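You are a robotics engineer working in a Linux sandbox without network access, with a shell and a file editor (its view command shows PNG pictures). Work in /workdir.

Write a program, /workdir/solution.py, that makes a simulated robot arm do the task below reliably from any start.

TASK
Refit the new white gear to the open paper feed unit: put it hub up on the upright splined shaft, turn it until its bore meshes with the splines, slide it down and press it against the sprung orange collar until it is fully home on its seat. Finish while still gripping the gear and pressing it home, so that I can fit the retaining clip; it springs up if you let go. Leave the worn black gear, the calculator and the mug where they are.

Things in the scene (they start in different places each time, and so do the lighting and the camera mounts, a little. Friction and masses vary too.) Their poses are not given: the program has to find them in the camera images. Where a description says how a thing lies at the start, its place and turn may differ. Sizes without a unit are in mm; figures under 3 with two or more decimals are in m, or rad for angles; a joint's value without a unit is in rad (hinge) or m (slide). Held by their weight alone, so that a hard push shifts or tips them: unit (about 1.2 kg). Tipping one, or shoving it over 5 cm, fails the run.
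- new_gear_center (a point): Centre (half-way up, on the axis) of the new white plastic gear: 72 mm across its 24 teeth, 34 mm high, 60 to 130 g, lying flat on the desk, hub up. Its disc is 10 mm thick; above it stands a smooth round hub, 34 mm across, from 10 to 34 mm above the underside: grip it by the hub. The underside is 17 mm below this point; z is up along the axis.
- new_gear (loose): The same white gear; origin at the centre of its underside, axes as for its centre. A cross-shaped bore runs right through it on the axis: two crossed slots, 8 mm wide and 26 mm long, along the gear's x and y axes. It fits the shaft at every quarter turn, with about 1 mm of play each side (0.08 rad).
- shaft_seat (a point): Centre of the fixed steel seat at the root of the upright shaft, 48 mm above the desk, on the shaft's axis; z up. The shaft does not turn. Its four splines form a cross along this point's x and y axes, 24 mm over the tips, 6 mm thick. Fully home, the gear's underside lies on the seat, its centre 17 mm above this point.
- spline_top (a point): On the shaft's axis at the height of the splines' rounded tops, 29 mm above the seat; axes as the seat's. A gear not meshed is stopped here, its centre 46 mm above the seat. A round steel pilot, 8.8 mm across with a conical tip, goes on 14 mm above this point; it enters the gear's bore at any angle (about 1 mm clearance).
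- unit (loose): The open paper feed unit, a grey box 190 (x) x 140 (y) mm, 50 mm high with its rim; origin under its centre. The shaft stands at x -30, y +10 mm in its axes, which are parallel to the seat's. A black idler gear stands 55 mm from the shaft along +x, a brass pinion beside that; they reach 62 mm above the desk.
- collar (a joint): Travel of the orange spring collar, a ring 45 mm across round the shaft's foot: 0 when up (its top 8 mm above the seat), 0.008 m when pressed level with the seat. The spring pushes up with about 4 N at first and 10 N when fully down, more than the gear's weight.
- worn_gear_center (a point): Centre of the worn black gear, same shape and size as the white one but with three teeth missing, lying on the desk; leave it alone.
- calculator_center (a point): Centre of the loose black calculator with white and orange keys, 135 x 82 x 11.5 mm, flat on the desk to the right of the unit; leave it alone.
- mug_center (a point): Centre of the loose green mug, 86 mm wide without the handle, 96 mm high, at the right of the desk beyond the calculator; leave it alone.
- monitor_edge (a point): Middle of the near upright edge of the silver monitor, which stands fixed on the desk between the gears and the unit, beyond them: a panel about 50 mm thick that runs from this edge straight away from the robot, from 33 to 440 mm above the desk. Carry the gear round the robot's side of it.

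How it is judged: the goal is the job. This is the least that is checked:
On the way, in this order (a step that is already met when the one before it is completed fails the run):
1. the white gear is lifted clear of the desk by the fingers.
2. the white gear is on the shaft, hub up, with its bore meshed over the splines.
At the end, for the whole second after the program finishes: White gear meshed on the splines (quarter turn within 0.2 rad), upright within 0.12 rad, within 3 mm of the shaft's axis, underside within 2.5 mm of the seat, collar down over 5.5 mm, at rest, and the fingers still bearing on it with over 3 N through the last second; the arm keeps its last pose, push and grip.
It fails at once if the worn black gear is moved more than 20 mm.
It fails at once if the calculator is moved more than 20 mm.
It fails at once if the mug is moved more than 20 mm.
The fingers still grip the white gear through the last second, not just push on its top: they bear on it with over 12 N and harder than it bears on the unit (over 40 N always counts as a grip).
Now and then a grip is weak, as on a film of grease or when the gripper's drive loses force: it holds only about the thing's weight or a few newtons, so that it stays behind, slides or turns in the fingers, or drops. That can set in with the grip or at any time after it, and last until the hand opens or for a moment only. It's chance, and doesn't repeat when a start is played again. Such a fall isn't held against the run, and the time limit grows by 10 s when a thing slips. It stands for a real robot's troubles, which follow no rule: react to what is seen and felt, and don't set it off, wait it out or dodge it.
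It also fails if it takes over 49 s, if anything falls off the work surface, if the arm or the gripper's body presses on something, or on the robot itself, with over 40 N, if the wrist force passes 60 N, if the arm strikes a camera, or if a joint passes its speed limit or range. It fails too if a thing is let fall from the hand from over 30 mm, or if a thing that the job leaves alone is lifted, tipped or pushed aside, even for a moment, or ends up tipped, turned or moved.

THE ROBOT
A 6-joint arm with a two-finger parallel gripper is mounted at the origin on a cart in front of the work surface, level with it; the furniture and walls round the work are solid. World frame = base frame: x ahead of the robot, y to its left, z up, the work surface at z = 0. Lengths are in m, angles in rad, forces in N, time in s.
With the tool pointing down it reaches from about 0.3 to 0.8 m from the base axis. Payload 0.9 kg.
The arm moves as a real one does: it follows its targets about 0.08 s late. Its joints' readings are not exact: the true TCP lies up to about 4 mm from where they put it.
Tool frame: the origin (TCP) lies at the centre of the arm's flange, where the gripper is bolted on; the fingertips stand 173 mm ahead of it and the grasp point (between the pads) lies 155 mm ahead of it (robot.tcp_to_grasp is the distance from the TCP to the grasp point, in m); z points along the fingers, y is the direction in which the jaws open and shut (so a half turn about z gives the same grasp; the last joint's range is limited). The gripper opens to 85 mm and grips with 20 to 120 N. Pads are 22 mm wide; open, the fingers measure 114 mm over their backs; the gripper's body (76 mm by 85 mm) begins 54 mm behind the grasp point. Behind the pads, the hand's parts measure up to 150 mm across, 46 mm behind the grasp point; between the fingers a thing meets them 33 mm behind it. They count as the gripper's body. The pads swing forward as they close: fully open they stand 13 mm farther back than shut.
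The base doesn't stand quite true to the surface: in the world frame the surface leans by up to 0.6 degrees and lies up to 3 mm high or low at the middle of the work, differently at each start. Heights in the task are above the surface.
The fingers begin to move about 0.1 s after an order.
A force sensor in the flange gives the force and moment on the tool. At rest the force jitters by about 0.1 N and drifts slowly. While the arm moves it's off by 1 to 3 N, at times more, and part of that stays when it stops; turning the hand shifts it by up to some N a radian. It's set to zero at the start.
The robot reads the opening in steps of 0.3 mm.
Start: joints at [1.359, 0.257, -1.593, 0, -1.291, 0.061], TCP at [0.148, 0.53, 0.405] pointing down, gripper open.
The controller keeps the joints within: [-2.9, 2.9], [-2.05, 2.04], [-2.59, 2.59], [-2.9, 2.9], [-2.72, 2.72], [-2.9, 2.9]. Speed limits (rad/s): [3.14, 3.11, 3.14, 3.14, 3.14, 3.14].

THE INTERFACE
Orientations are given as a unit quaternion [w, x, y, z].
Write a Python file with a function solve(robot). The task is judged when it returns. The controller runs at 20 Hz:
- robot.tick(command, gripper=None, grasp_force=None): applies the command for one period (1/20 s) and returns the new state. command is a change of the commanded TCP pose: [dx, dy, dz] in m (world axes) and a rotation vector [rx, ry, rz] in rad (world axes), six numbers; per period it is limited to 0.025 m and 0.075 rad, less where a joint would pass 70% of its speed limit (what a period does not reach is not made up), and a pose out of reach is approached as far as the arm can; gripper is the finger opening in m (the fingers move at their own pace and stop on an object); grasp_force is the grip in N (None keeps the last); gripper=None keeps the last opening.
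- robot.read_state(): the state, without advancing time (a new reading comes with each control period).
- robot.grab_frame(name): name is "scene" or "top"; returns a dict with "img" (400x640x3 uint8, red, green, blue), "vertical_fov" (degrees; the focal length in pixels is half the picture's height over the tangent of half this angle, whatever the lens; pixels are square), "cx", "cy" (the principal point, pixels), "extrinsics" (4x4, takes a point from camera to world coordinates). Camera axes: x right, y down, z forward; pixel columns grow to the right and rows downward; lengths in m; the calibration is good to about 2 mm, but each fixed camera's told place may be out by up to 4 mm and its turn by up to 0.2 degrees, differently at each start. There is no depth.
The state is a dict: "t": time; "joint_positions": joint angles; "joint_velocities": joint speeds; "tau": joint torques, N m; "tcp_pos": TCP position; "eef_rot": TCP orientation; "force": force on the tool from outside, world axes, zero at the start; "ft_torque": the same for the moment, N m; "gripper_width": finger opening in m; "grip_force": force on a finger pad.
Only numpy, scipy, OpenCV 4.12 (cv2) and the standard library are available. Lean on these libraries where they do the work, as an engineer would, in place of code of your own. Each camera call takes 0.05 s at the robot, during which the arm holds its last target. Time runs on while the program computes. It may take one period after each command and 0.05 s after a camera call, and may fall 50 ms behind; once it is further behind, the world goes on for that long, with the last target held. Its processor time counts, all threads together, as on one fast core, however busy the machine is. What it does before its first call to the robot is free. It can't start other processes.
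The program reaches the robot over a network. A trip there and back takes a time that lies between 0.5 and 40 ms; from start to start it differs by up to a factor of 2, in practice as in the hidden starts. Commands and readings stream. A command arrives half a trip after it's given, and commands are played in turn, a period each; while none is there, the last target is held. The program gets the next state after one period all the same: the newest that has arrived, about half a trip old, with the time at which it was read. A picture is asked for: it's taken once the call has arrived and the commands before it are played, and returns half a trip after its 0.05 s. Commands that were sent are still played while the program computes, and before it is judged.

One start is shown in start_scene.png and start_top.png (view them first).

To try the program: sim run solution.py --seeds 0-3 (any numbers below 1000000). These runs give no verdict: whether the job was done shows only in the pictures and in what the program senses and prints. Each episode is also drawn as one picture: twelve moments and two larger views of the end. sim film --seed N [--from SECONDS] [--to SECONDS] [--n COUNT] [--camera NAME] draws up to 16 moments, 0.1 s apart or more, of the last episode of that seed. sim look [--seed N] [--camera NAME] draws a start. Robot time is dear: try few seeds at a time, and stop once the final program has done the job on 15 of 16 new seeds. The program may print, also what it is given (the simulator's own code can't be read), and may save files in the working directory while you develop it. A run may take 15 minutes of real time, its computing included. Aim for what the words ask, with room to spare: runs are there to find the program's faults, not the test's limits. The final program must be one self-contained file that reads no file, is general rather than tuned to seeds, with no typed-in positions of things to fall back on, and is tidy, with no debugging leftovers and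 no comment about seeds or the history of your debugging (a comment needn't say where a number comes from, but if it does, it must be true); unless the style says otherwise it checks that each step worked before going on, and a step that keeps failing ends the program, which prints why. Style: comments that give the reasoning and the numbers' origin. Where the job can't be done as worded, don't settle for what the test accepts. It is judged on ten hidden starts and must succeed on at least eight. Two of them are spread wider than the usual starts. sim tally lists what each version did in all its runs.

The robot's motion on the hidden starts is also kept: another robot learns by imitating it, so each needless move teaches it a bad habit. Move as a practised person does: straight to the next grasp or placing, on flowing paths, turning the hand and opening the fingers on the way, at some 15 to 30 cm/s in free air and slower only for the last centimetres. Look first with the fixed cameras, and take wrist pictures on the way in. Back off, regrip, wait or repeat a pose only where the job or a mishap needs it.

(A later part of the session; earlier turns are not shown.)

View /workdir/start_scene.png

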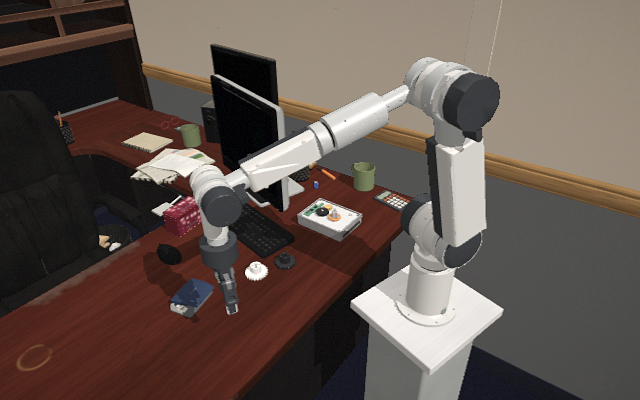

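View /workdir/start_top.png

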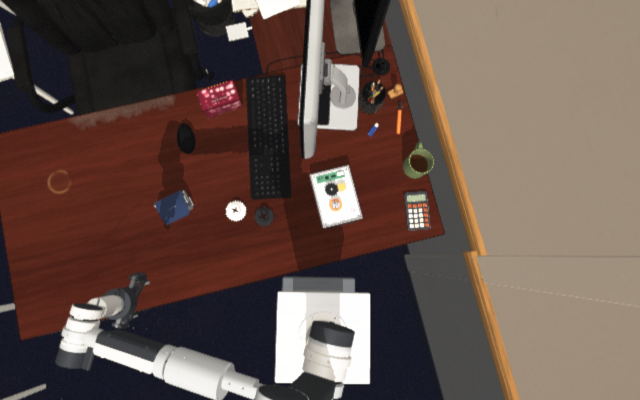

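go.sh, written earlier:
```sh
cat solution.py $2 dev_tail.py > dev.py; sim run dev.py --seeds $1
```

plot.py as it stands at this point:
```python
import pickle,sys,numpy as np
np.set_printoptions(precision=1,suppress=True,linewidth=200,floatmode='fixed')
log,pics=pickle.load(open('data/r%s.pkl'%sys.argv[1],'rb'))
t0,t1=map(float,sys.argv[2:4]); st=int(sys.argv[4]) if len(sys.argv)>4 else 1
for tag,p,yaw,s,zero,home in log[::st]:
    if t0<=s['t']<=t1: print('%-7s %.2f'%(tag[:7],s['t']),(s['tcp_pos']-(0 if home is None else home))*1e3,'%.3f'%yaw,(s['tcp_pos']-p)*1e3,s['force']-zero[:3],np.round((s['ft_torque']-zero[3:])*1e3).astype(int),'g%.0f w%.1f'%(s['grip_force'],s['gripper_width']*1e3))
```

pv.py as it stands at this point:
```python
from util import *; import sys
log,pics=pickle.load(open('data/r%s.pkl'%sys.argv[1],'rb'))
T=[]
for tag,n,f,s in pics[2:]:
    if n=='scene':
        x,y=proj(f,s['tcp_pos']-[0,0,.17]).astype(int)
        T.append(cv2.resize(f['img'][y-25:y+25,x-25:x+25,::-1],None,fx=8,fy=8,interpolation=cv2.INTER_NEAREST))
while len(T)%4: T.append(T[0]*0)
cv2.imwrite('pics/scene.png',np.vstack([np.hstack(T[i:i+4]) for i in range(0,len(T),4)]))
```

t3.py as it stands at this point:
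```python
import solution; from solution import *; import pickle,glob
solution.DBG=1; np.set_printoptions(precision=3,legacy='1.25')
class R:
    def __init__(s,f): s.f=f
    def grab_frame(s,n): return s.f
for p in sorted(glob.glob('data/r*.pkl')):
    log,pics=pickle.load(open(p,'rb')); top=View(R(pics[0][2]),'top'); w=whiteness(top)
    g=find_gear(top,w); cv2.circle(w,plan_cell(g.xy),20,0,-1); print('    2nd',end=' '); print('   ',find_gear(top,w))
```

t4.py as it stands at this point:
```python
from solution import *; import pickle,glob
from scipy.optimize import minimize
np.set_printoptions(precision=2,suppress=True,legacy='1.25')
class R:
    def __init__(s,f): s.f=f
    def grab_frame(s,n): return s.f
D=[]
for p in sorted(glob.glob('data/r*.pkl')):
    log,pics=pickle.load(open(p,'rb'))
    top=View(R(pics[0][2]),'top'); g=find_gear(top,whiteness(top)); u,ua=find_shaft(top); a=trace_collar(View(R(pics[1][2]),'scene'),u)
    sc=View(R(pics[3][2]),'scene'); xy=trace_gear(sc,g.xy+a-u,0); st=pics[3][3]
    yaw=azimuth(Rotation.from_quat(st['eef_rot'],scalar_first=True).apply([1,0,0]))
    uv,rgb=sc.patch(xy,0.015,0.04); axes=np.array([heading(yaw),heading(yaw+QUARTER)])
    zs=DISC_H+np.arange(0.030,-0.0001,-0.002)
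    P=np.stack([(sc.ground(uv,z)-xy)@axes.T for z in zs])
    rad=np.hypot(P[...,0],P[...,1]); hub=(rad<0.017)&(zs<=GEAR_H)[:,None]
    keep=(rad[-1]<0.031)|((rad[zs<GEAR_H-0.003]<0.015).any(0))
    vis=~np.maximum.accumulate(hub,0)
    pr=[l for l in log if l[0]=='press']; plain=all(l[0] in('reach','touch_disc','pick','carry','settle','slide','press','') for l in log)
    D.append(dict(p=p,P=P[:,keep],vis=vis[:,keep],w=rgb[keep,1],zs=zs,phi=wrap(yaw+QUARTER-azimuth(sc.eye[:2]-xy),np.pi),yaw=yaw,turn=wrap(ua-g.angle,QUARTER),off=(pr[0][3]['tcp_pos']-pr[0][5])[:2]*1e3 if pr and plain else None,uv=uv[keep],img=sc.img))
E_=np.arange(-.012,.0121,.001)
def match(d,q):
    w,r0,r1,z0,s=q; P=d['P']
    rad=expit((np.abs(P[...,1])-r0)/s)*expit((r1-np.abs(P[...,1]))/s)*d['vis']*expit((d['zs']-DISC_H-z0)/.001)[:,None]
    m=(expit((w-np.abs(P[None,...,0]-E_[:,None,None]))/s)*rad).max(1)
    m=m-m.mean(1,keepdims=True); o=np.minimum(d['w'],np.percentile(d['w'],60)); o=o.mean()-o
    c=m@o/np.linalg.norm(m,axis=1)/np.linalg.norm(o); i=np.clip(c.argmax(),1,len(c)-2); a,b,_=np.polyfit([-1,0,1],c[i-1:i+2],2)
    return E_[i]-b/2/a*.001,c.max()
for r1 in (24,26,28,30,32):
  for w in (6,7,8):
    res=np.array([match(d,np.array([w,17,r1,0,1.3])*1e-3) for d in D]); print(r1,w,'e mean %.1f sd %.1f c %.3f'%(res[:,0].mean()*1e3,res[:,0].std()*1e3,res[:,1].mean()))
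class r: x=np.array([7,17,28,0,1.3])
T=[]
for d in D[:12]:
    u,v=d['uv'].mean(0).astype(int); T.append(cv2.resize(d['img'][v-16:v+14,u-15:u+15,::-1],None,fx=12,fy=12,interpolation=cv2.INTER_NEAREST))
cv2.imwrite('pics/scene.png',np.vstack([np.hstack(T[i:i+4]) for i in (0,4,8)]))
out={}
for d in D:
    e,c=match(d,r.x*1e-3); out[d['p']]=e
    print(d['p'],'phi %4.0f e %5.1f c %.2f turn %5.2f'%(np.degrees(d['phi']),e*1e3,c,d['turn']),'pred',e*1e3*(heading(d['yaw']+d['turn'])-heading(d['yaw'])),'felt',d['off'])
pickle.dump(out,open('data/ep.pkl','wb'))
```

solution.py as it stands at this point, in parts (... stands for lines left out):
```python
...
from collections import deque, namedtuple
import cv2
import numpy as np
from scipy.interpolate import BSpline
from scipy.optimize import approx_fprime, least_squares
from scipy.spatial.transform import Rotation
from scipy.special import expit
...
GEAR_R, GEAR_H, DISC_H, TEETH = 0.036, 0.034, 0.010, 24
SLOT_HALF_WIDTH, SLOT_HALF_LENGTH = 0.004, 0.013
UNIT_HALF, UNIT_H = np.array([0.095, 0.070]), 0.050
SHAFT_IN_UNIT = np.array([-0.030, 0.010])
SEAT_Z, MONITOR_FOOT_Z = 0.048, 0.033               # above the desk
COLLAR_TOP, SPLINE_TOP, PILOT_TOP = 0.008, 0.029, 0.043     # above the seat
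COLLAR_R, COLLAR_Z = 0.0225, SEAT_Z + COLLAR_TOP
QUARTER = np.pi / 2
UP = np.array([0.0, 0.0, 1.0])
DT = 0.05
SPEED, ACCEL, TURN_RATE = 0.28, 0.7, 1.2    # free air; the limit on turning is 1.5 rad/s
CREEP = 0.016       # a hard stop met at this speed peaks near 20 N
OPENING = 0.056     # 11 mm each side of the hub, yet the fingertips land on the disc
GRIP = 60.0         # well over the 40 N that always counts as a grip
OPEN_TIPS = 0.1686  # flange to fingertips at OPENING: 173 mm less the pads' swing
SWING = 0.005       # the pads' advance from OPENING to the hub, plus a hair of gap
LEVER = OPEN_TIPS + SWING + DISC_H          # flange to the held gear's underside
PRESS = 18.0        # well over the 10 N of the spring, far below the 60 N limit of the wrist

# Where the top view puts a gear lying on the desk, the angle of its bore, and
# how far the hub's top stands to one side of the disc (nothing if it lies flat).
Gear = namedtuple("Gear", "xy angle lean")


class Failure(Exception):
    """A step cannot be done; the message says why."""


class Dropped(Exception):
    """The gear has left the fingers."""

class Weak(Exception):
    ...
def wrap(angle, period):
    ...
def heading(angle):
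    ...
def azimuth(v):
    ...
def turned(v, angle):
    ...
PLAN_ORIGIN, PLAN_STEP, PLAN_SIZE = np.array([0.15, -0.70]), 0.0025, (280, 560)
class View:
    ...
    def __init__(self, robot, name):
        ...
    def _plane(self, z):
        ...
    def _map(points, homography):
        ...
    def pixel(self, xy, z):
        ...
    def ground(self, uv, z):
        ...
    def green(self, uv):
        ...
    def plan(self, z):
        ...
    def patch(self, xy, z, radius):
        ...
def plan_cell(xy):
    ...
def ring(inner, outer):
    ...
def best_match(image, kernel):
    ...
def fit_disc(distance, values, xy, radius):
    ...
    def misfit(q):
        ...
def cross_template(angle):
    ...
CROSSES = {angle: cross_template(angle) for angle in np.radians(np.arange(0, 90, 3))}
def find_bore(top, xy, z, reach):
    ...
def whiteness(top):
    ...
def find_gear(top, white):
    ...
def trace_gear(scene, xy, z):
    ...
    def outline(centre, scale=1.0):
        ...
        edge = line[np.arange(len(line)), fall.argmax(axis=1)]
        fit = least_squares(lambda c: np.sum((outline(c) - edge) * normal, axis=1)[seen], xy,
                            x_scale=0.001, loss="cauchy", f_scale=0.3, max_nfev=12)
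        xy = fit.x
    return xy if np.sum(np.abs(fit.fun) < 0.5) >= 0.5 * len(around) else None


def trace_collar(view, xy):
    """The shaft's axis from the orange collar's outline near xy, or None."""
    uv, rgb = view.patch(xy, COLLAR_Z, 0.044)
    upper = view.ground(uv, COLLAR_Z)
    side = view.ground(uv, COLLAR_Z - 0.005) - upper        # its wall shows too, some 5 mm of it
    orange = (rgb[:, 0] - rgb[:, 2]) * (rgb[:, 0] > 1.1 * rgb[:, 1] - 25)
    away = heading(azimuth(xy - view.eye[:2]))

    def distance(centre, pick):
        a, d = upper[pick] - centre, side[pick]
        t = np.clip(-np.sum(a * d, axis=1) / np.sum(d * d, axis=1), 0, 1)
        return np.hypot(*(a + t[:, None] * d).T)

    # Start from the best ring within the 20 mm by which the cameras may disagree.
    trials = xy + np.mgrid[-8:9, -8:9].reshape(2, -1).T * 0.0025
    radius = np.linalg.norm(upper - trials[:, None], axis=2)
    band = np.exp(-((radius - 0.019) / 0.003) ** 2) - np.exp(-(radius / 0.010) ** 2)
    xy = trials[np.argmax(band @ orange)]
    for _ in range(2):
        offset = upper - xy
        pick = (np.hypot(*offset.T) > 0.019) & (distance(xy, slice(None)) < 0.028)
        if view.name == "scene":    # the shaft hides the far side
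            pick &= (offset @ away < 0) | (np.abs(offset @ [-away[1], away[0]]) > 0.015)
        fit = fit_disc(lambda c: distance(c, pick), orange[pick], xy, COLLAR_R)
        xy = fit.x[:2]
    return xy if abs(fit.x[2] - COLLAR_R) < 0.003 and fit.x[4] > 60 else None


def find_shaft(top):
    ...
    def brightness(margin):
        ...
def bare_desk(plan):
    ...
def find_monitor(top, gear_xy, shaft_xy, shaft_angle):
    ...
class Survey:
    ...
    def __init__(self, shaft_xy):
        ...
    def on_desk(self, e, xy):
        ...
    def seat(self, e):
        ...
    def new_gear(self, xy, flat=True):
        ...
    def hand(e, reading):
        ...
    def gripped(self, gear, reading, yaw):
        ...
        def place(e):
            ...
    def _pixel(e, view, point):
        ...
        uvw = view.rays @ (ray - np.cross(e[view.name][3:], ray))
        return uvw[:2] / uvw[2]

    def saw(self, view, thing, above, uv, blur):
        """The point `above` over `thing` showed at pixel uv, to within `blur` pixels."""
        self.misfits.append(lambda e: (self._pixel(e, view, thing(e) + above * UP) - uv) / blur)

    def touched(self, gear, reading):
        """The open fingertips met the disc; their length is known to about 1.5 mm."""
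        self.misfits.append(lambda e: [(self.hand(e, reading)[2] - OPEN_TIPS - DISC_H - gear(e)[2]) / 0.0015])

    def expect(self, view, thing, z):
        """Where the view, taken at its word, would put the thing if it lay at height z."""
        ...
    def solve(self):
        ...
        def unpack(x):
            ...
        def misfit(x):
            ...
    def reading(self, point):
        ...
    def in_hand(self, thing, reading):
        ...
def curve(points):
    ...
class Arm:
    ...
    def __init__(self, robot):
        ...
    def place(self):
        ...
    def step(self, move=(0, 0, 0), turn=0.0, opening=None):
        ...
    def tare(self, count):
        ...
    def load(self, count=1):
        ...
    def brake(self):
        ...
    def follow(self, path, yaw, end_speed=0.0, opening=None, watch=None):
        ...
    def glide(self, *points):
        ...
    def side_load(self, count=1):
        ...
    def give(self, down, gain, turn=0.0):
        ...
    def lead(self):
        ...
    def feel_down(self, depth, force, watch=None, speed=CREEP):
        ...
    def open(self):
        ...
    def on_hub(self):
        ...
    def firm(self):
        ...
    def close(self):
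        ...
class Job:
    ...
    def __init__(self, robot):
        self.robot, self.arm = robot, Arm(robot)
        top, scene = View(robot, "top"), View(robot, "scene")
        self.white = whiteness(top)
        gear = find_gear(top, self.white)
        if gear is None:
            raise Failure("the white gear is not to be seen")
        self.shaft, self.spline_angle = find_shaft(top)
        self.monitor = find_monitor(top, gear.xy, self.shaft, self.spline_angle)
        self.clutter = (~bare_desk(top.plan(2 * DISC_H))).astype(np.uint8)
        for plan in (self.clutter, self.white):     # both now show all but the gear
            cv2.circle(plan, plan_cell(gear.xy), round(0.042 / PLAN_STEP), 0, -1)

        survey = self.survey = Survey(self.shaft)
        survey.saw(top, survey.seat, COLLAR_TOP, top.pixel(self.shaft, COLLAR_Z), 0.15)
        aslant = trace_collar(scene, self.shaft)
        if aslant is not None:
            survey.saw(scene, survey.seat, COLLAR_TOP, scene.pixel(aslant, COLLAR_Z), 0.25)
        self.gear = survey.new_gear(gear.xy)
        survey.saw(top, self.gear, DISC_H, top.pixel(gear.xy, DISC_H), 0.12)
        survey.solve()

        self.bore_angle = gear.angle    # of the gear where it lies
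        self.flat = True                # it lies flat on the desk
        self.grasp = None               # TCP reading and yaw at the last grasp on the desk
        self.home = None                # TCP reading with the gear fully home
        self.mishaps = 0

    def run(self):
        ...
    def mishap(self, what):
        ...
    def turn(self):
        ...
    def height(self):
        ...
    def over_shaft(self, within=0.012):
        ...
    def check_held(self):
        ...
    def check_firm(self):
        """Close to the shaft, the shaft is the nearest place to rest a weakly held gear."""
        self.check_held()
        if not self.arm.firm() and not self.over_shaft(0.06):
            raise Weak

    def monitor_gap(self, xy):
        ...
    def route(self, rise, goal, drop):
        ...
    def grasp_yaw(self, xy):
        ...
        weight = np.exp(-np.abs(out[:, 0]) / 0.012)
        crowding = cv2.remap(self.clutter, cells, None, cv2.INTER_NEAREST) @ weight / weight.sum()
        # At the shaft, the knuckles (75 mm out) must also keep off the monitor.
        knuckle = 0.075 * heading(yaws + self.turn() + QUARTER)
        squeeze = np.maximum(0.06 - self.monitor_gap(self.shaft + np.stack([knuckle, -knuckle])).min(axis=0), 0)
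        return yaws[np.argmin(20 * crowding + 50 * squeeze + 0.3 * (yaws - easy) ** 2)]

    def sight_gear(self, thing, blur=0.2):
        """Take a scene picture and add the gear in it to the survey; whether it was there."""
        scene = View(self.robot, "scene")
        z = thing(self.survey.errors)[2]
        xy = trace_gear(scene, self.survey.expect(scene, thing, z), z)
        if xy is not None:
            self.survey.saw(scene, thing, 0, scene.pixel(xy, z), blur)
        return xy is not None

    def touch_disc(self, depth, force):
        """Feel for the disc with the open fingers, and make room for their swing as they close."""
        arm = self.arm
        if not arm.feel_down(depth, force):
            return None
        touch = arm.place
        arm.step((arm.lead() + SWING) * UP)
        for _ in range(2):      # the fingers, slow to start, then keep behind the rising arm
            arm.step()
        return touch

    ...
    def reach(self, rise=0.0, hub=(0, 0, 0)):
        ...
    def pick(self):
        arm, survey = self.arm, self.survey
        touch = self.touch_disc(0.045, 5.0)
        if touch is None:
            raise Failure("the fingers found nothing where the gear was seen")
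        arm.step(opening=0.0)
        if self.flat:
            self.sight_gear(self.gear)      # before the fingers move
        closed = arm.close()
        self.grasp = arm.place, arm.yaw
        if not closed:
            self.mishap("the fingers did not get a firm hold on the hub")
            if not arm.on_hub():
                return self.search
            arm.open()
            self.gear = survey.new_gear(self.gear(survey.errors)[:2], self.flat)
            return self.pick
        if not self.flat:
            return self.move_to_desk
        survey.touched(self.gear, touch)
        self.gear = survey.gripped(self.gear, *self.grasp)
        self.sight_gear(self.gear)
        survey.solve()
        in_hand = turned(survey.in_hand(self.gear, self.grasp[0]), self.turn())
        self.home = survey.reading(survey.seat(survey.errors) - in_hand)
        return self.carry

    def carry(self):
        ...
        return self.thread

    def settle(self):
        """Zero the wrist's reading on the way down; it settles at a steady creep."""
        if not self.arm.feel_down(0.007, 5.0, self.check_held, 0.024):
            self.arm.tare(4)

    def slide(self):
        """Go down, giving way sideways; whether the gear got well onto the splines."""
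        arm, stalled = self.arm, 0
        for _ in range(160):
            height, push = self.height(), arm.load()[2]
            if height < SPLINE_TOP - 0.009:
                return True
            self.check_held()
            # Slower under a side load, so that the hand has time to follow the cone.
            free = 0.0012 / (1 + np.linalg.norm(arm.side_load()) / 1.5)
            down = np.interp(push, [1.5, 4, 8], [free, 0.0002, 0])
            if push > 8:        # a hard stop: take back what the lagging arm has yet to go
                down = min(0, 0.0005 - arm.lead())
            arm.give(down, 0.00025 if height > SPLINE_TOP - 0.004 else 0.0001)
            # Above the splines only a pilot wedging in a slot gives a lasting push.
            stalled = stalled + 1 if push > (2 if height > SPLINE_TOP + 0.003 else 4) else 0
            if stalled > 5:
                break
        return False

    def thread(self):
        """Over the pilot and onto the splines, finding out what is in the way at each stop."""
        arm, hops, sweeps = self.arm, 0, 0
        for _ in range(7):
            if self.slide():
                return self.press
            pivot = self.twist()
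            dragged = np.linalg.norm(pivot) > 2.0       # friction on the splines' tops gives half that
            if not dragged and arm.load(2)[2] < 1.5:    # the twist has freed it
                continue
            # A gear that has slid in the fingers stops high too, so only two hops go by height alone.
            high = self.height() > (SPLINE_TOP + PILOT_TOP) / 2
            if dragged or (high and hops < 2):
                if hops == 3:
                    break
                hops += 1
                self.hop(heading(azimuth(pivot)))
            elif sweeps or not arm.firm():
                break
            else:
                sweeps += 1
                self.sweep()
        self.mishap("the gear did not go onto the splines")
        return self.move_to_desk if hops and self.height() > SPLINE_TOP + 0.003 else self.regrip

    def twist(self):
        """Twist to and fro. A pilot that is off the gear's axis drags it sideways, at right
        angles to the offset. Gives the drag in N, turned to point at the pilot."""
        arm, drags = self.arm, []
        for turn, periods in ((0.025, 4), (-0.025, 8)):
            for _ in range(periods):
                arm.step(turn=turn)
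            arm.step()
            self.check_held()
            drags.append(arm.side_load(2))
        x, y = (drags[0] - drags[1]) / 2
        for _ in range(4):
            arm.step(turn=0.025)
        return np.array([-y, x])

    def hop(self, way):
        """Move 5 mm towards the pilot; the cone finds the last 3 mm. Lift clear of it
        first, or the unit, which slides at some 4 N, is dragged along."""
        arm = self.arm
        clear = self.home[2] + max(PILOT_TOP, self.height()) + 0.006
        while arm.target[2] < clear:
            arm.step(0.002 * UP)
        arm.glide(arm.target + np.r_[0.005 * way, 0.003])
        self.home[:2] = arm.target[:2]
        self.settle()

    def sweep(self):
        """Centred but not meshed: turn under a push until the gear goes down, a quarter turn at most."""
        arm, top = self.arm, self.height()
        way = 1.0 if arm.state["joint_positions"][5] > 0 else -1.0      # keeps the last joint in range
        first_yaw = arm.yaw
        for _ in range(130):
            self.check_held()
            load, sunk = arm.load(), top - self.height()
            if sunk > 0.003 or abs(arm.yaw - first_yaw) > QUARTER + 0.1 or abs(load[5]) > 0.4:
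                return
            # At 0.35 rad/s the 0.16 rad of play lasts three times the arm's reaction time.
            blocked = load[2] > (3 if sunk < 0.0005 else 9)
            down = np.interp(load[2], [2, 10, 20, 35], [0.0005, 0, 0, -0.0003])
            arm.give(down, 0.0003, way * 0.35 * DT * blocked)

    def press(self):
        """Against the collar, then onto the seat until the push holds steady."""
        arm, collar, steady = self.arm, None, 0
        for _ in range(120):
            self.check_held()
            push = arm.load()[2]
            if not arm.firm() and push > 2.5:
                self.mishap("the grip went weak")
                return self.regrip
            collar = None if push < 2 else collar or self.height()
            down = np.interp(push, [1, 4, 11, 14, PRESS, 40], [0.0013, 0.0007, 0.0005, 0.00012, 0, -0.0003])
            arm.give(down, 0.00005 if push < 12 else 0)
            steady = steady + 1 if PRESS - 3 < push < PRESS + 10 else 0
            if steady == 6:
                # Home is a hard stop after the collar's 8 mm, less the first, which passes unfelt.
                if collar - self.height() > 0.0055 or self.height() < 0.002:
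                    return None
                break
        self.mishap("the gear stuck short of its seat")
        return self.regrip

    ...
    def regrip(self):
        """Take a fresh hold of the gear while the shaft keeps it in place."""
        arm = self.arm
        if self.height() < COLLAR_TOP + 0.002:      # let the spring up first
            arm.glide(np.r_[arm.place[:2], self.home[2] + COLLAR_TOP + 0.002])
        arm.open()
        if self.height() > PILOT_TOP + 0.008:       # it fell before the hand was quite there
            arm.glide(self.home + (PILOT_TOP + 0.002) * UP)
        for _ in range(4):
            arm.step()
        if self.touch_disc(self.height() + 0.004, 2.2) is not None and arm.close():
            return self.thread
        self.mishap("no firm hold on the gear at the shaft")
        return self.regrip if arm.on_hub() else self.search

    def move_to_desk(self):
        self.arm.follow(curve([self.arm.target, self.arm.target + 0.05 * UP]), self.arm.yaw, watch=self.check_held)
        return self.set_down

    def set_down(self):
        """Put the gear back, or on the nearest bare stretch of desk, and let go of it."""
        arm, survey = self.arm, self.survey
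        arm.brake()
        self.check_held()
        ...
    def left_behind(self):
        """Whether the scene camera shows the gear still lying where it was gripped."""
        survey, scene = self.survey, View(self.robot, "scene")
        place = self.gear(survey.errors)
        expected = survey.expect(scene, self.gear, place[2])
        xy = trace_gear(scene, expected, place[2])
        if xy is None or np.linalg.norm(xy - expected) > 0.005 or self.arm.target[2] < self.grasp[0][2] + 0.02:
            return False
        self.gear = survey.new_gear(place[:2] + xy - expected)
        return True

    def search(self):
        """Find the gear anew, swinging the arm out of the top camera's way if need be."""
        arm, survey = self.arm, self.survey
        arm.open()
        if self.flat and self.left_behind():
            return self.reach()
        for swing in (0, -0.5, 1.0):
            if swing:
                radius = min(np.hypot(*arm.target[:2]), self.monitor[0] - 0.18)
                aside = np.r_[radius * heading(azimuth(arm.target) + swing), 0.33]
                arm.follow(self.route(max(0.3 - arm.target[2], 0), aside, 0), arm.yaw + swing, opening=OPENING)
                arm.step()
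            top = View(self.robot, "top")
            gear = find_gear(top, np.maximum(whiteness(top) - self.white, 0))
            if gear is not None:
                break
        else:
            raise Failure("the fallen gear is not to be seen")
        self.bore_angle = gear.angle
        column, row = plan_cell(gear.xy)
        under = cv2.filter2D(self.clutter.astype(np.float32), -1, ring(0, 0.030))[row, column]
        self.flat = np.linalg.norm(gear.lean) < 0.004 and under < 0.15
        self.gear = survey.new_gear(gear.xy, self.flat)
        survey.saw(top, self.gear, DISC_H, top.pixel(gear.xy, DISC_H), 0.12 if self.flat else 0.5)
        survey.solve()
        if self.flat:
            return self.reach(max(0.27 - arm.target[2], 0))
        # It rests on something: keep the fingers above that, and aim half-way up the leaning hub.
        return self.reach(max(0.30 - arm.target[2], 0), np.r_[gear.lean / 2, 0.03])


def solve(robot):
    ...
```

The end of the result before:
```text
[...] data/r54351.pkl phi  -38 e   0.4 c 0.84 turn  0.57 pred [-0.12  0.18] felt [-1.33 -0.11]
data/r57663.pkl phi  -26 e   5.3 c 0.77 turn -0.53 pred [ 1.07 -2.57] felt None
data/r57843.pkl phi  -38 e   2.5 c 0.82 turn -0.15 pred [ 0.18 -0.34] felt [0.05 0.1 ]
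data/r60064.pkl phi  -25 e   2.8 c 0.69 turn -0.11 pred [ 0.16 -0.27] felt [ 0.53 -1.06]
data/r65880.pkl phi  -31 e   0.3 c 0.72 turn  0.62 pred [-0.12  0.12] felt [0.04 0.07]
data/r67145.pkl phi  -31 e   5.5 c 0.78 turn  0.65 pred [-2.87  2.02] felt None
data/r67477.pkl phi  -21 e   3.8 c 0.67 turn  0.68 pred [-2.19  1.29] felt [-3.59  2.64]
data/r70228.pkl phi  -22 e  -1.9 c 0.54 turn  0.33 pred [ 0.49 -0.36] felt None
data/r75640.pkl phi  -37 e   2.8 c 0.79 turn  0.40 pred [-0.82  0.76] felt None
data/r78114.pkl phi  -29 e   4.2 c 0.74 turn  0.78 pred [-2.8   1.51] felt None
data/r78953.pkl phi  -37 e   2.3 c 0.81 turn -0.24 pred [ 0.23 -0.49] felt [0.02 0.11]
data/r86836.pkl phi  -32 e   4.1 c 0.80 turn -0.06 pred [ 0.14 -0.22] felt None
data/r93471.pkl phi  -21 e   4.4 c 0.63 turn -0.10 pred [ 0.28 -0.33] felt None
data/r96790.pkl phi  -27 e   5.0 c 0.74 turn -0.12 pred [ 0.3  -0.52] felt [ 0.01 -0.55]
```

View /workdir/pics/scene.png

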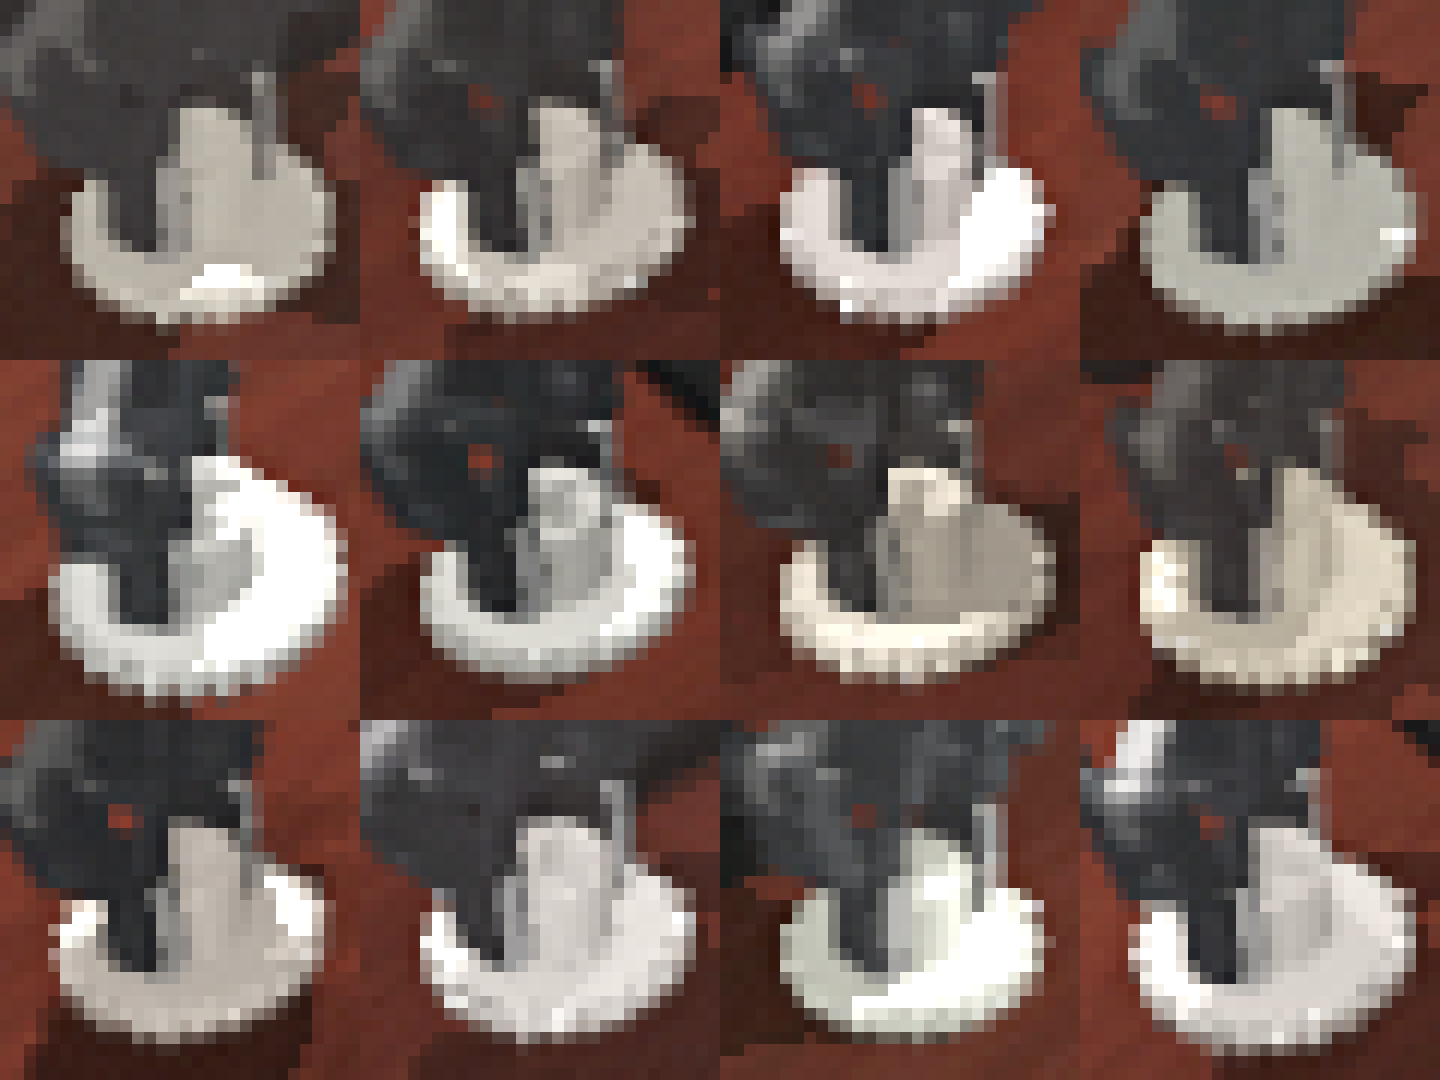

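```bash
cd /workdir; cat > cal_hook.py <<'E'

def _cal(self):
    arm=self.arm; arm.glide(arm.target+0.004*UP); y0=arm.yaw
    for d in np.radians([-50,-25,0,25,50,75,100,125]):
        n=int(abs(y0+d-arm.yaw)/0.06)+1; t=(y0+d-arm.yaw)/n
        for _ in range(n): arm.step(turn=t)
        for _ in range(5): arm.step()
        View(self.robot,'scene')
    self.grasp=None
Job.carry=_cal; _TAIL=0
E
sh go.sh 24-25 cal_hook.py | grep 'seed\|log\|end'
```

```text
seed 24: ran (10.82 s, 0.05 s of it while the program computed)
    log 26933 reach@0.2 touch_disc@2.2 pick@3.0 _cal@3.4
    end t 9.5 off [-57.88 477.91 -41.62] F [ 1.1  -4.51 -1.16] M [-22.38 -12.14 -29.34] grip 65 w 31.1 sightings 6
seed 25: ran (11.43 s, 0.07 s of it while the program computed)
    log 60021 reach@0.2 touch_disc@2.6 pick@3.6 _cal@4.0
    end t 10.1 off [126.18 390.56 -42.53] F [ 0.78 -0.25 -1.53] M [13.32  5.59  0.61] grip 59 w 31.7 sightings 6
seed 24 drawn, picture: /workdir/pics/film_48_24.png
seed 25 drawn, picture: /workdir/pics/film_48_25.png
```

```bash
cd /workdir; cat > t5.py <<'E'
from solution import *; import pickle,glob
from scipy.optimize import minimize
np.set_printoptions(precision=2,suppress=True,legacy='1.25')
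class R:
    def __init__(s,f): s.f=f
    def grab_frame(s,n): return s.f
def prep(p,k):
    log,pics=pickle.load(open(p,'rb'))
    top=View(R(pics[0][2]),'top'); g=find_gear(top,whiteness(top)); u,ua=find_shaft(top); a=trace_collar(View(R(pics[1][2]),'scene'),u)
    sc=View(R(pics[k][2]),'scene'); xy=trace_gear(sc,g.xy+a-u,0); st=pics[k][3]
    yaw=azimuth(Rotation.from_quat(st['eef_rot'],scalar_first=True).apply([1,0,0]))
    uv,rgb=sc.patch(xy,0.015,0.04); axes=np.array([heading(yaw),heading(yaw+QUARTER)])
    zs=DISC_H+np.arange(0.030,-0.0001,-0.002)
    P=np.stack([(sc.ground(uv,z)-xy)@axes.T for z in zs])
    rad=np.hypot(P[...,0],P[...,1]); hub=(rad<0.017)&(zs<=GEAR_H)[:,None]
    toward=axes@heading(azimuth(sc.eye[:2]-xy))
    keep=(rad[-1]<0.032)&(P[-1]@toward>-0.008)
    vis=~np.maximum.accumulate(hub,0)
    pr=[l for l in log if l[0]=='press']; plain=all(l[0] in('reach','touch_disc','pick','carry','settle','slide','press','') for l in log)
    return dict(p=p,P=P[:,keep],vis=vis[:,keep],w=rgb[keep,1],zs=zs,phi=wrap(yaw+QUARTER-azimuth(sc.eye[:2]-xy),np.pi),yaw=yaw,turn=wrap(ua-g.angle,QUARTER),off=(pr[0][3]['tcp_pos']-pr[0][5])[:2]*1e3 if pr and plain else None,uv=uv[keep],img=sc.img)
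C=[[prep('data/r%s.pkl'%p,k) for k in range(3,12)] for p in ('26933','60021')]
E_=np.arange(-.012,.0121,.001)
def curve_(d,q):
    w,r0,r1,z0,s=q; P=d['P']
    rad=expit((np.abs(P[...,1])-r0)/s)*expit((r1-np.abs(P[...,1]))/s)*d['vis']*expit((d['zs']-DISC_H-z0)/.001)[:,None]
    m=(expit((w-np.abs(P[None,...,0]-E_[:,None,None]))/s)*rad).max(1)
    m=m-m.mean(1,keepdims=True); o=np.minimum(d['w'],np.percentile(d['w'],45)); o=o.mean()-o
    return m@o/(1e-9+np.linalg.norm(m,axis=1))/np.linalg.norm(o)
def peak(c):
    i=np.clip(c.argmax(),1,len(c)-2); a,b,_=np.polyfit([-1,0,1],c[i-1:i+2],2); x=-b/2/a
    return E_[i]+x*.001,c.max()
x0=np.array([6,22,30,2,1])
r=minimize(lambda x:-np.mean([peak(np.mean([curve_(d,x*1e-3) for d in c],0))[1] for c in C]),x0,method='Nelder-Mead',options=dict(maxfev=400,initial_simplex=x0+np.r_[np.zeros((1,5)),np.diag([1,-2,-2,2,.3])]))
print(r.x,r.fun)
for c in C: print(' '.join('%.0f:%.1f(%.2f)'%(np.degrees(d['phi']),peak(curve_(d,r.x*1e-3))[0]*1e3,peak(curve_(d,r.x*1e-3))[1]) for d in c))
T=[]
for c in C:
  for d in c[1:]:
    u,v=d['uv'].mean(0).astype(int); T.append(cv2.resize(d['img'][v-18:v+10,u-15:u+15,::-1],None,fx=12,fy=12,interpolation=cv2.INTER_NEAREST))
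cv2.imwrite('pics/scene.png',np.vstack([np.hstack(T[i:i+4]) for i in (0,4,8,12)]))
es=[]
for p in sorted(glob.glob('data/r*.pkl')):
    d=prep(p,3); e,c=peak(curve_(d,r.x*1e-3)); es.append(e)
    print(d['p'],'phi %4.0f e %5.1f c %.2f turn %5.2f'%(np.degrees(d['phi']),e*1e3,c,d['turn']),'pred',e*1e3*(heading(d['yaw']+d['turn'])-heading(d['yaw'])),'felt',d['off'])
print(np.mean(es),np.std(es))
E
python3 t5.py
```

View /workdir/pics/scene.png

```text
[ 7.43 17.69 26.46  4.25  2.32] -0.8610326540627881
-28:1.7(0.94) -78:0.9(0.77) -53:2.1(0.85) -28:2.8(0.92) -3:2.2(0.95) 22:1.0(0.97) 47:0.8(0.93) 72:2.6(0.79) -83:-1.6(0.73)
-36:-5.6(0.90) -86:-7.0(0.72) -61:-5.3(0.80) -36:-5.6(0.93) -11:-5.7(0.98) 14:-7.0(0.98) 39:-7.5(0.95) 64:-6.2(0.91) 89:1.6(0.58)
data/r00466.pkl phi  -41 e   2.8 c 0.96 turn  0.58 pred [-0.97  1.27] felt [-0.36  0.14]
data/r05702.pkl phi  -36 e   0.3 c 0.94 turn  0.29 pred [-0.07  0.07] felt [0.09 0.09]
data/r14134.pkl phi  -33 e  -1.8 c 0.95 turn  0.31 pred [ 0.29 -0.46] felt None
data/r14419.pkl phi  -32 e   1.7 c 0.95 turn -0.67 pred [ 0.33 -1.05] felt None
data/r19645.pkl phi  -17 e   6.7 c 0.94 turn -0.46 pred [ 1.77 -2.5 ] felt [ 0.58 -0.52]
data/r23781.pkl phi  -35 e   1.6 c 0.94 turn -0.58 pred [ 0.24 -0.86] felt [ 0.56 -0.42]
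data/r26933.pkl phi  -28 e   1.7 c 0.94 turn  0.18 pred [-0.21  0.22] felt None
data/r31679.pkl phi  -36 e   2.7 c 0.92 turn  0.48 pred [-0.95  0.82] felt None
data/r35225.pkl phi  -25 e   3.6 c 0.97 turn  0.39 pred [-1.01  0.95] felt None
data/r51266.pkl phi  -35 e   1.9 c 0.96 turn -0.11 pred [ 0.1  -0.18] felt [-0.    2.07]
data/r53932.pkl phi  -45 e   4.6 c 0.92 turn -0.65 pred [-0.17 -2.95] felt [-1.08 -2.16]
data/r54351.pkl phi  -38 e   0.5 c 0.96 turn  0.57 pred [-0.15  0.23] felt [-1.33 -0.11]
data/r57663.pkl phi  -26 e   5.1 c 0.92 turn -0.53 pred [ 1.03 -2.46] felt None
data/r57843.pkl phi  -38 e   2.3 c 0.96 turn -0.15 pred [ 0.17 -0.31] felt [0.05 0.1 ]
data/r60021.pkl phi  -36 e  -5.6 c 0.90 turn  0.20 pred [ 0.68 -0.88] felt None
data/r60064.pkl phi  -25 e   1.9 c 0.94 turn -0.11 pred [ 0.1  -0.18] felt [ 0.53 -1.06]
data/r65880.pkl phi  -31 e  -0.6 c 0.96 turn  0.62 pred [ 0.26 -0.27] felt [0.04 0.07]
data/r67145.pkl phi  -31 e   5.4 c 0.93 turn  0.65 pred [-2.85  2.  ] felt None
data/r67477.pkl phi  -21 e   3.0 c 0.98 turn  0.68 pred [-1.73  1.02] felt [-3.59  2.64]
data/r70228.pkl phi  -22 e  -2.6 c 0.94 turn  0.33 pred [ 0.69 -0.51] felt None
data/r75640.pkl phi  -37 e   2.5 c 0.94 turn  0.40 pred [-0.71  0.66] felt None
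data/r78114.pkl phi  -29 e   3.4 c 0.95 turn  0.78 pred [-2.24  1.21] felt None
data/r78953.pkl phi  -37 e   1.9 c 0.95 turn -0.24 pred [ 0.19 -0.41] felt [0.02 0.11]
data/r86836.pkl phi  -32 e   3.7 c 0.96 turn -0.06 pred [ 0.12 -0.2 ] felt None
data/r93471.pkl phi  -21 e   3.6 c 0.94 turn -0.10 pred [ 0.23 -0.27] felt None
data/r96790.pkl phi  -27 e   4.4 c 0.96 turn -0.12 pred [ 0.27 -0.47] felt [ 0.01 -0.55]
0.002093980360668982 0.0025805588469306182
```

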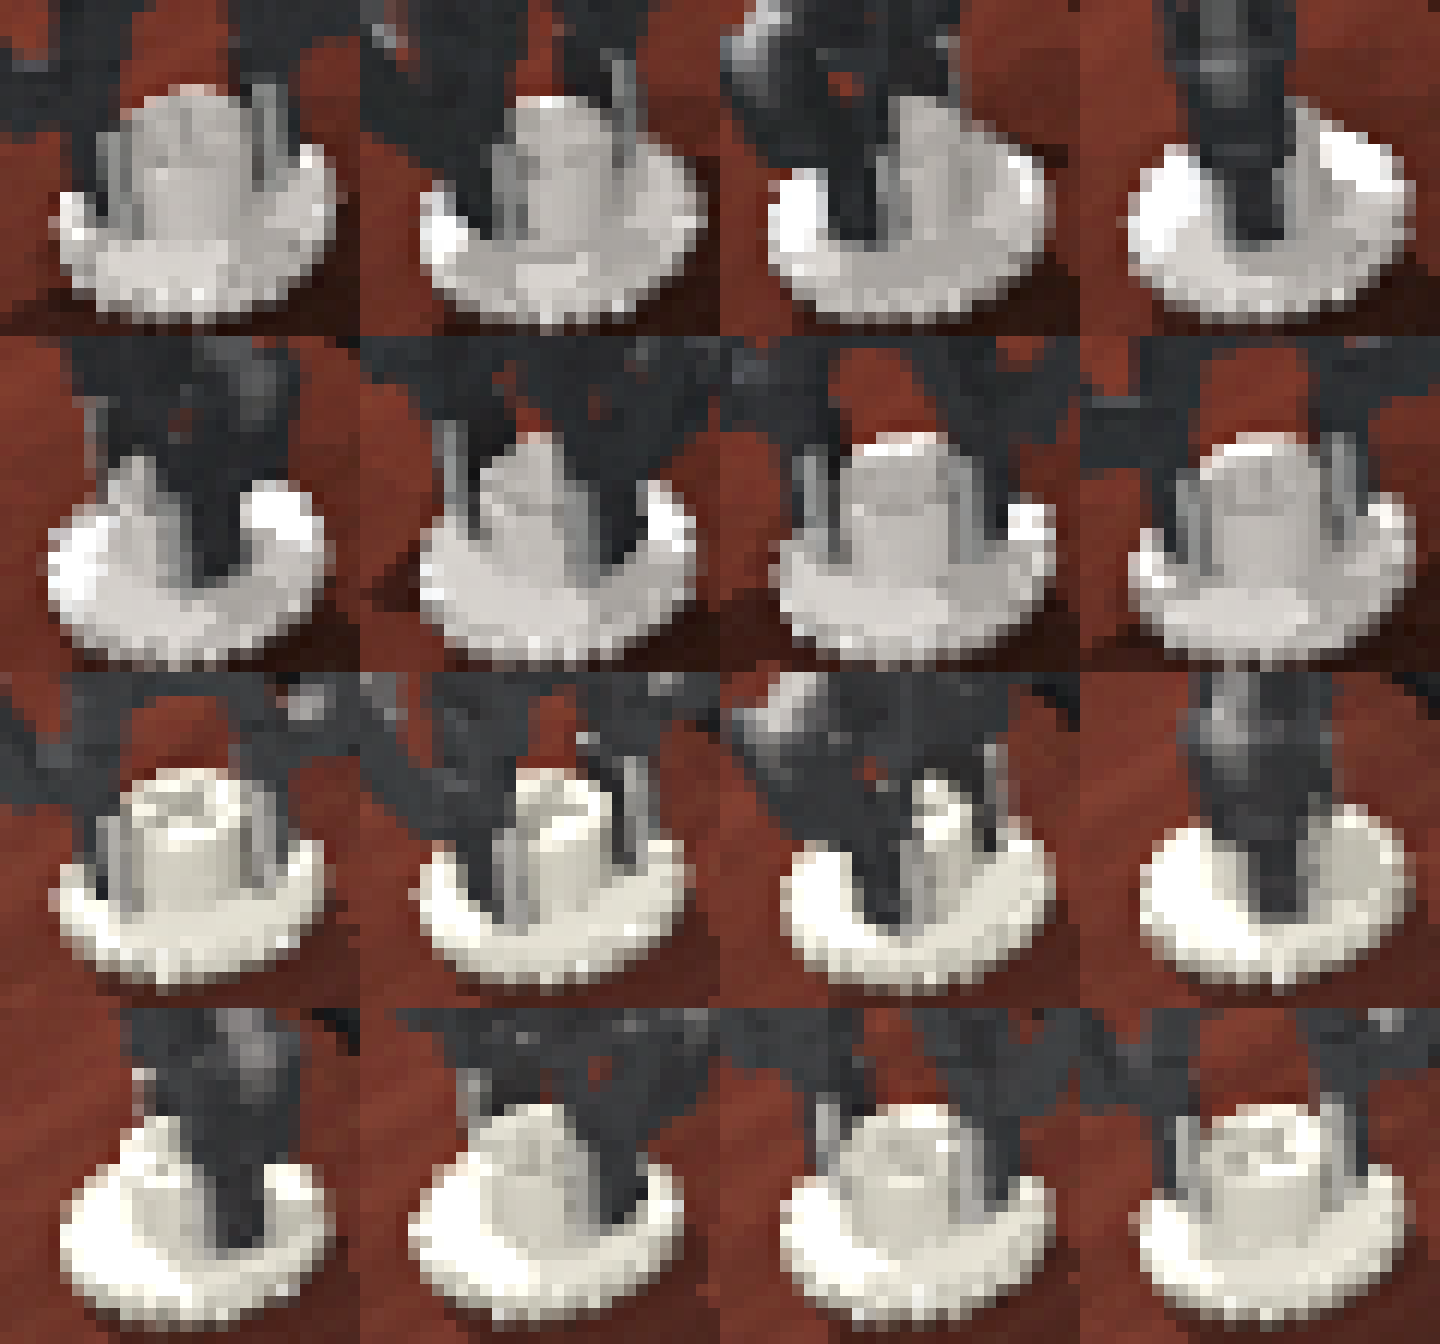

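```bash
cd /workdir; python3 - <<'E'
s=open('solution.py').read()
def between(a,b,new):
    global s
    i=s.index(a); j=s.index(b,i) if b else len(s); s=s[:i]+new+s[j:]
def rep(a,b):
    global s
    assert s.count(a)==1,(a,s.count(a)); s=s.replace(a,b)
rep("def trace_collar(",'''def finger_offset(scene, xy, z, yaw):
    """How far along the pads the closed hand stands from the gear's axis, or None.

    The near finger's back shows as a dark bar against the gear. Measured in
    such pictures, it is 15 mm wide, 19 to 27 mm from the axis, and ends 4 mm
    above the disc. Seen from the side, it matches badly and is not used.
    """
    facing = heading(azimuth(scene.eye[:2] - xy))
    pads, jaws = heading(yaw), heading(yaw + QUARTER)
    uv, rgb = scene.patch(xy, z + DISC_H, GEAR_R)
    on_disc = scene.ground(uv, z + DISC_H) - xy
    front = (np.hypot(*on_disc.T) < 0.032) & (on_disc @ facing > -0.008)
    rays = np.stack([scene.ground(uv[front], z + DISC_H + h) - xy for h in np.arange(0.004, 0.031, 0.002)])
    out = rays @ jaws * np.sign(jaws @ facing)
    offsets = np.arange(-0.012, 0.0121, 0.0005)
    bar = (expit((0.0075 - np.abs(rays @ pads - offsets[:, None, None])) / 0.002)
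           * expit((0.004 - np.abs(out - 0.023)) / 0.002)).max(axis=1)
    dark = -np.minimum(rgb[front, 1], np.median(rgb[front, 1]))     # lit or shaded, white is white
    match = np.corrcoef(dark, bar)[0, 1:]
    return offsets[match.argmax()] if match.max() > 0.85 and abs(jaws @ facing) > 0.4 else None


def trace_collar(''')
rep("    def touched(self",'''    def stood(self, gear, reading, yaw, offset):
        """The hand was seen to stand `offset` along the pads from the gear, to about 1 mm."""
        pads = np.r_[heading(yaw), 0]
        self.misfits.append(lambda e: [(pads @ (self.hand(e, reading) - gear(e)) - offset) / 0.001])

    def touched(self''')
between("    def sight_gear(","    def touch_disc(",'''    def sight_gear(self):
        """Take a scene picture, and trace the gear near where it is expected."""
        scene = View(self.robot, "scene")
        z = self.gear(self.survey.errors)[2]
        expected = self.survey.expect(scene, self.gear, z)
        return Sighting(scene, z, expected, trace_gear(scene, expected, z))

    def note(self, seen):
        if seen.xy is not None:
            self.survey.saw(seen.scene, self.gear, 0, seen.scene.pixel(seen.xy, seen.z), 0.2)

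''')
rep('''Gear = namedtuple("Gear", "xy angle lean")
''','''Gear = namedtuple("Gear", "xy angle lean")
# A scene picture, with the gear's expected and traced places (or None) at height z.
Sighting = namedtuple("Sighting", "scene z expected xy")
''')
rep("            self.sight_gear(self.gear)      # before the fingers move","            self.note(self.sight_gear())    # before the fingers move")
rep("""        self.sight_gear(self.gear)
        survey.solve()
""","""        seen = self.sight_gear()
        self.note(seen)
        # An offset along the pads swings round with the hand, so it must be told from a camera's error.
        offset = None if seen.xy is None else finger_offset(seen.scene, seen.xy, seen.z, arm.yaw)
        if offset is not None:
            survey.stood(self.gear, *self.grasp, offset)
        survey.solve()
""")
between("        survey, scene = self.survey, View","    def search(self)",'''        seen = self.sight_gear()
        risen = self.arm.target[2] > self.grasp[0][2] + 0.02        # else the pick itself failed
        if not risen or seen.xy is None or np.linalg.norm(seen.xy - seen.expected) > 0.005:
            return False
        self.gear = self.survey.new_gear(self.gear(self.survey.errors)[:2] + seen.xy - seen.expected)
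        return True

''')
between("    def slide(self)","    def press(self)",'''    def slide(self):
        """Go down, giving way sideways, until the gear is well onto the splines or is held up.

        Gives "meshed", "stopped" (a sudden stop), or "wedged": the pilot has met a
        slot of the bore, which is narrower than it, and the push has crept up.
        """
        arm, trace = self.arm, []
        for _ in range(160):
            height, push = self.height(), arm.load()[2]
            if height < SPLINE_TOP - 0.009:
                return "meshed"
            self.check_held()
            trace.append((height, push))
            heights, pushes = np.array(trace).T
            run_in = pushes[(heights > height + 0.0012) & (heights < height + 0.004)]
            wedging = len(run_in) > 1 and np.median(run_in) > 1.3 and height > SPLINE_TOP - 0.003
            if wedging and pushes[-6:].mean() > 2.5 and push > 2.5:
                return "wedged"
            if len(trace) > 6 and pushes[-6:].min() > 4:
                break
            # Slower under a side load, so that the hand has time to follow the cone.
            free = 0.0012 / (1 + np.linalg.norm(arm.side_load()) / 1.5)
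            down = np.interp(push, [1.5, 4, 8], [free, 0.0002, 0])
            if push > 8:        # a hard stop: take back what the lagging arm has yet to go
                down = min(0, 0.0005 - arm.lead())
            arm.give(down, 0.00025 if height > SPLINE_TOP - 0.004 else 0.0001)
        return "stopped"

    def thread(self):
        """Over the pilot and onto the splines, with a cure for each way of being held up."""
        hops, swept = 0, False
        while (outcome := self.slide()) != "meshed":
            # A gear that has slid in the fingers stops high too, so only two hops go by height alone.
            on_tip = self.height() > (SPLINE_TOP + PILOT_TOP) / 2
            if (outcome == "wedged" and hops < 3) or (on_tip and hops < 2):
                hops += 1
                self.hop(self.towards_pilot(outcome == "wedged"))
            elif outcome == "stopped" and not swept and self.arm.firm():
                swept = True
                self.sweep()
            else:
                self.mishap("the gear did not go onto the splines")
                # It may be the grip that slips; if a fresh one doesn't help, start again from the desk.
                if outcome == "stopped" and not on_tip and not self.regripped:
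                    return self.regrip
                return self.move_to_desk
        return self.press

    def towards_pilot(self, in_slot):
        """Twist to and fro: a pilot off the gear's axis drags it at right angles to the offset."""
        arm, drags = self.arm, []
        arm.step(arm.place - arm.target)
        for turn, periods in ((0.03, 4), (-0.03, 8), (0.03, 8)):
            for _ in range(periods):
                arm.step(turn=turn)
            arm.step()
            self.check_held()
            drags.append(arm.side_load(2))
        for _ in range(4):
            arm.step(turn=-0.03)
        way = azimuth(drags[0] + drags[2] - 2 * drags[1]) + QUARTER
        if in_slot:
            way -= wrap(way - (self.bore_angle + arm.yaw - self.grasp[1]), QUARTER)
        return heading(way)

    def hop(self, way):
        """Move 5 mm along; the cone finds the last 3 mm. Lift clear of the pilot
        first, or the unit, which slides at some 4 N, is dragged along."""
        arm = self.arm
        clear = self.home[2] + max(PILOT_TOP, self.height()) + 0.006
        while arm.target[2] < clear:
            arm.step(0.002 * UP)
        arm.glide(arm.target + np.r_[0.005 * way, 0.003])
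        self.home[:2] = arm.target[:2]
        self.settle()

    def sweep(self):
        """Centred but not meshed: turn under a push until the gear goes down.

        It is most likely just a little out, so try 0.25 rad one way before a quarter turn the other.
        """
        arm, top, first_yaw = self.arm, self.height(), self.arm.yaw
        way = 1.0 if arm.state["joint_positions"][5] > 0 else -1.0      # keeps the last joint in range
        for end in (-0.25, QUARTER):
            for _ in range(130):
                self.check_held()
                load, sunk = arm.load(), top - self.height()
                if sunk > 0.003:
                    return
                left = first_yaw + way * end - arm.yaw
                if abs(left) < 0.01 or load[5] * np.sign(left) < -0.4:      # more would turn the unit
                    break
                # At 0.35 rad/s the 0.16 rad of play lasts three times the arm's reaction time.
                blocked = load[2] > (3 if sunk < 0.0005 else 9)
                down = np.interp(load[2], [2, 10, 20, 35], [0.0005, 0, 0, -0.0003])
                arm.give(down, 0.0003, np.clip(left, -0.35 * DT, 0.35 * DT) * blocked)

''')
rep("""        self.mishaps = 0
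""","""        self.regripped = False          # at the shaft, since that grasp
        self.mishaps = 0
""")
rep("        self.grasp = arm.place, arm.yaw\n","        self.grasp, self.regripped = (arm.place, arm.yaw), False\n")
rep('''keeps it in place."""
        arm = self.arm
''','''keeps it in place."""
        arm, self.regripped = self.arm, True
''')
rep("""    def move_to_desk(self):
""","""    def move_to_desk(self):
        \"\"\"Lift the gear off whatever it is on, to lay it flat and look at it afresh.\"\"\"
        self.flat = False
""")
rep("self.over_shaft(0.06)","self.over_shaft(0.13)")
open('solution.py','w').write(s)
E
cat > t6.py <<'E'
import solution; from solution import *; import pickle,glob,time
np.set_printoptions(precision=1,suppress=True,legacy='1.25',floatmode='fixed')
class Rep:
    def __init__(s,log,pics): s.log=iter(log); s.pics=iter(pics); s.s0=pics[0][3]
    def read_state(s): return s.s0
    def grab_frame(s,n): return next(s.pics)[2]
    def tick(s,*a,**k): return next(s.log)[3]
fo=solution.finger_offset; E=[]
for p in sorted(glob.glob('data/r*.pkl')):
    log,pics=pickle.load(open(p,'rb'))
    tags=[l[0] for l in log]
    if 'press' not in tags or not set(tags[:tags.index('press')])<={'reach','touch_disc','pick','carry','settle','slide'}: continue
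    felt=log[tags.index('press')][3]['tcp_pos'].copy(); felt[2]=log[-1][3]['tcp_pos'][2]; r=[]; got=[]
    for use in (0,1):
        solution.finger_offset=(lambda *a:(got.append(fo(*a)),got[-1])[1]) if use else (lambda *a:None)
        rep=Rep(log,pics); j=Job(rep); i=tags.index('touch_disc'); rep.log=iter(log[i:]); j.arm.state=log[i-1][3]; j.arm.target=log[i-1][1]; j.arm.yaw+=log[i-1][2]
        j.arm.wrenches.extend(np.r_[l[3]['force'],l[3]['ft_torque']] for l in log[i-8:i])
        t=time.process_time(); j.pick(); t=time.process_time()-t; r.append((felt-j.home)*1e3)
    print(p,r[0],r[1],got,'%.3f'%t); E.append(r)
E=np.array(E); print(E.mean(0),np.sqrt((E**2).mean(0)))
E
python3 t6.py
```

```text
data/r00466.pkl [-0.4  0.1  0.2] [ 1.0 -2.2  0.3] [0.0025000000000000126] 0.022
data/r05702.pkl [ 0.1  0.1 -0.1] [ 0.4 -0.7 -0.1] [1.0408340855860843e-17] 0.030
data/r19645.pkl [ 0.6 -0.5  0.7] [-0.4  0.2  0.8] [0.006000000000000016] 0.028
data/r23781.pkl [ 0.6 -0.4  0.7] [0.2 0.5 0.8] [0.0010000000000000113] 0.020
data/r31679.pkl [-0.6  3.3  2.0] [0.2 2.1 2.1] [0.002000000000000012] 0.017
data/r51266.pkl [-0.0  2.1  2.0] [-0.1  1.8  2.1] [0.0015000000000000117] 0.016
data/r53932.pkl [-1.1 -2.1 -0.2] [-1.1 -0.1 -0.0] [0.004000000000000014] 0.018
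data/r54351.pkl [-1.3 -0.1  1.0] [-0.9 -1.0  1.0] [1.0408340855860843e-17] 0.019
data/r57843.pkl [ 0.0  0.1 -0.6] [-0.3 -0.3 -0.4] [0.002000000000000012] 0.026
data/r60064.pkl [ 0.5 -1.1 -2.4] [ 0.5 -1.4 -2.3] [0.002000000000000012] 0.017
data/r65880.pkl [ 0.0  0.1 -0.5] [-0.1  0.2 -0.6] [-0.0009999999999999905] 0.017
data/r67477.pkl [-3.6  2.6  0.7] [-0.7 -0.2  0.8] [0.0025000000000000126] 0.017
data/r78953.pkl [ 0.0  0.1 -0.9] [-0.3  0.1 -0.8] [0.002000000000000012] 0.017
data/r96790.pkl [ 0.0 -0.5 -1.4] [-0.0 -1.0 -1.2] [0.004000000000000014] 0.016
[[-0.4  0.3  0.1]
 [-0.1 -0.1  0.2]] [[1.1 1.4 1.2]
 [0.5 1.1 1.2]]
```

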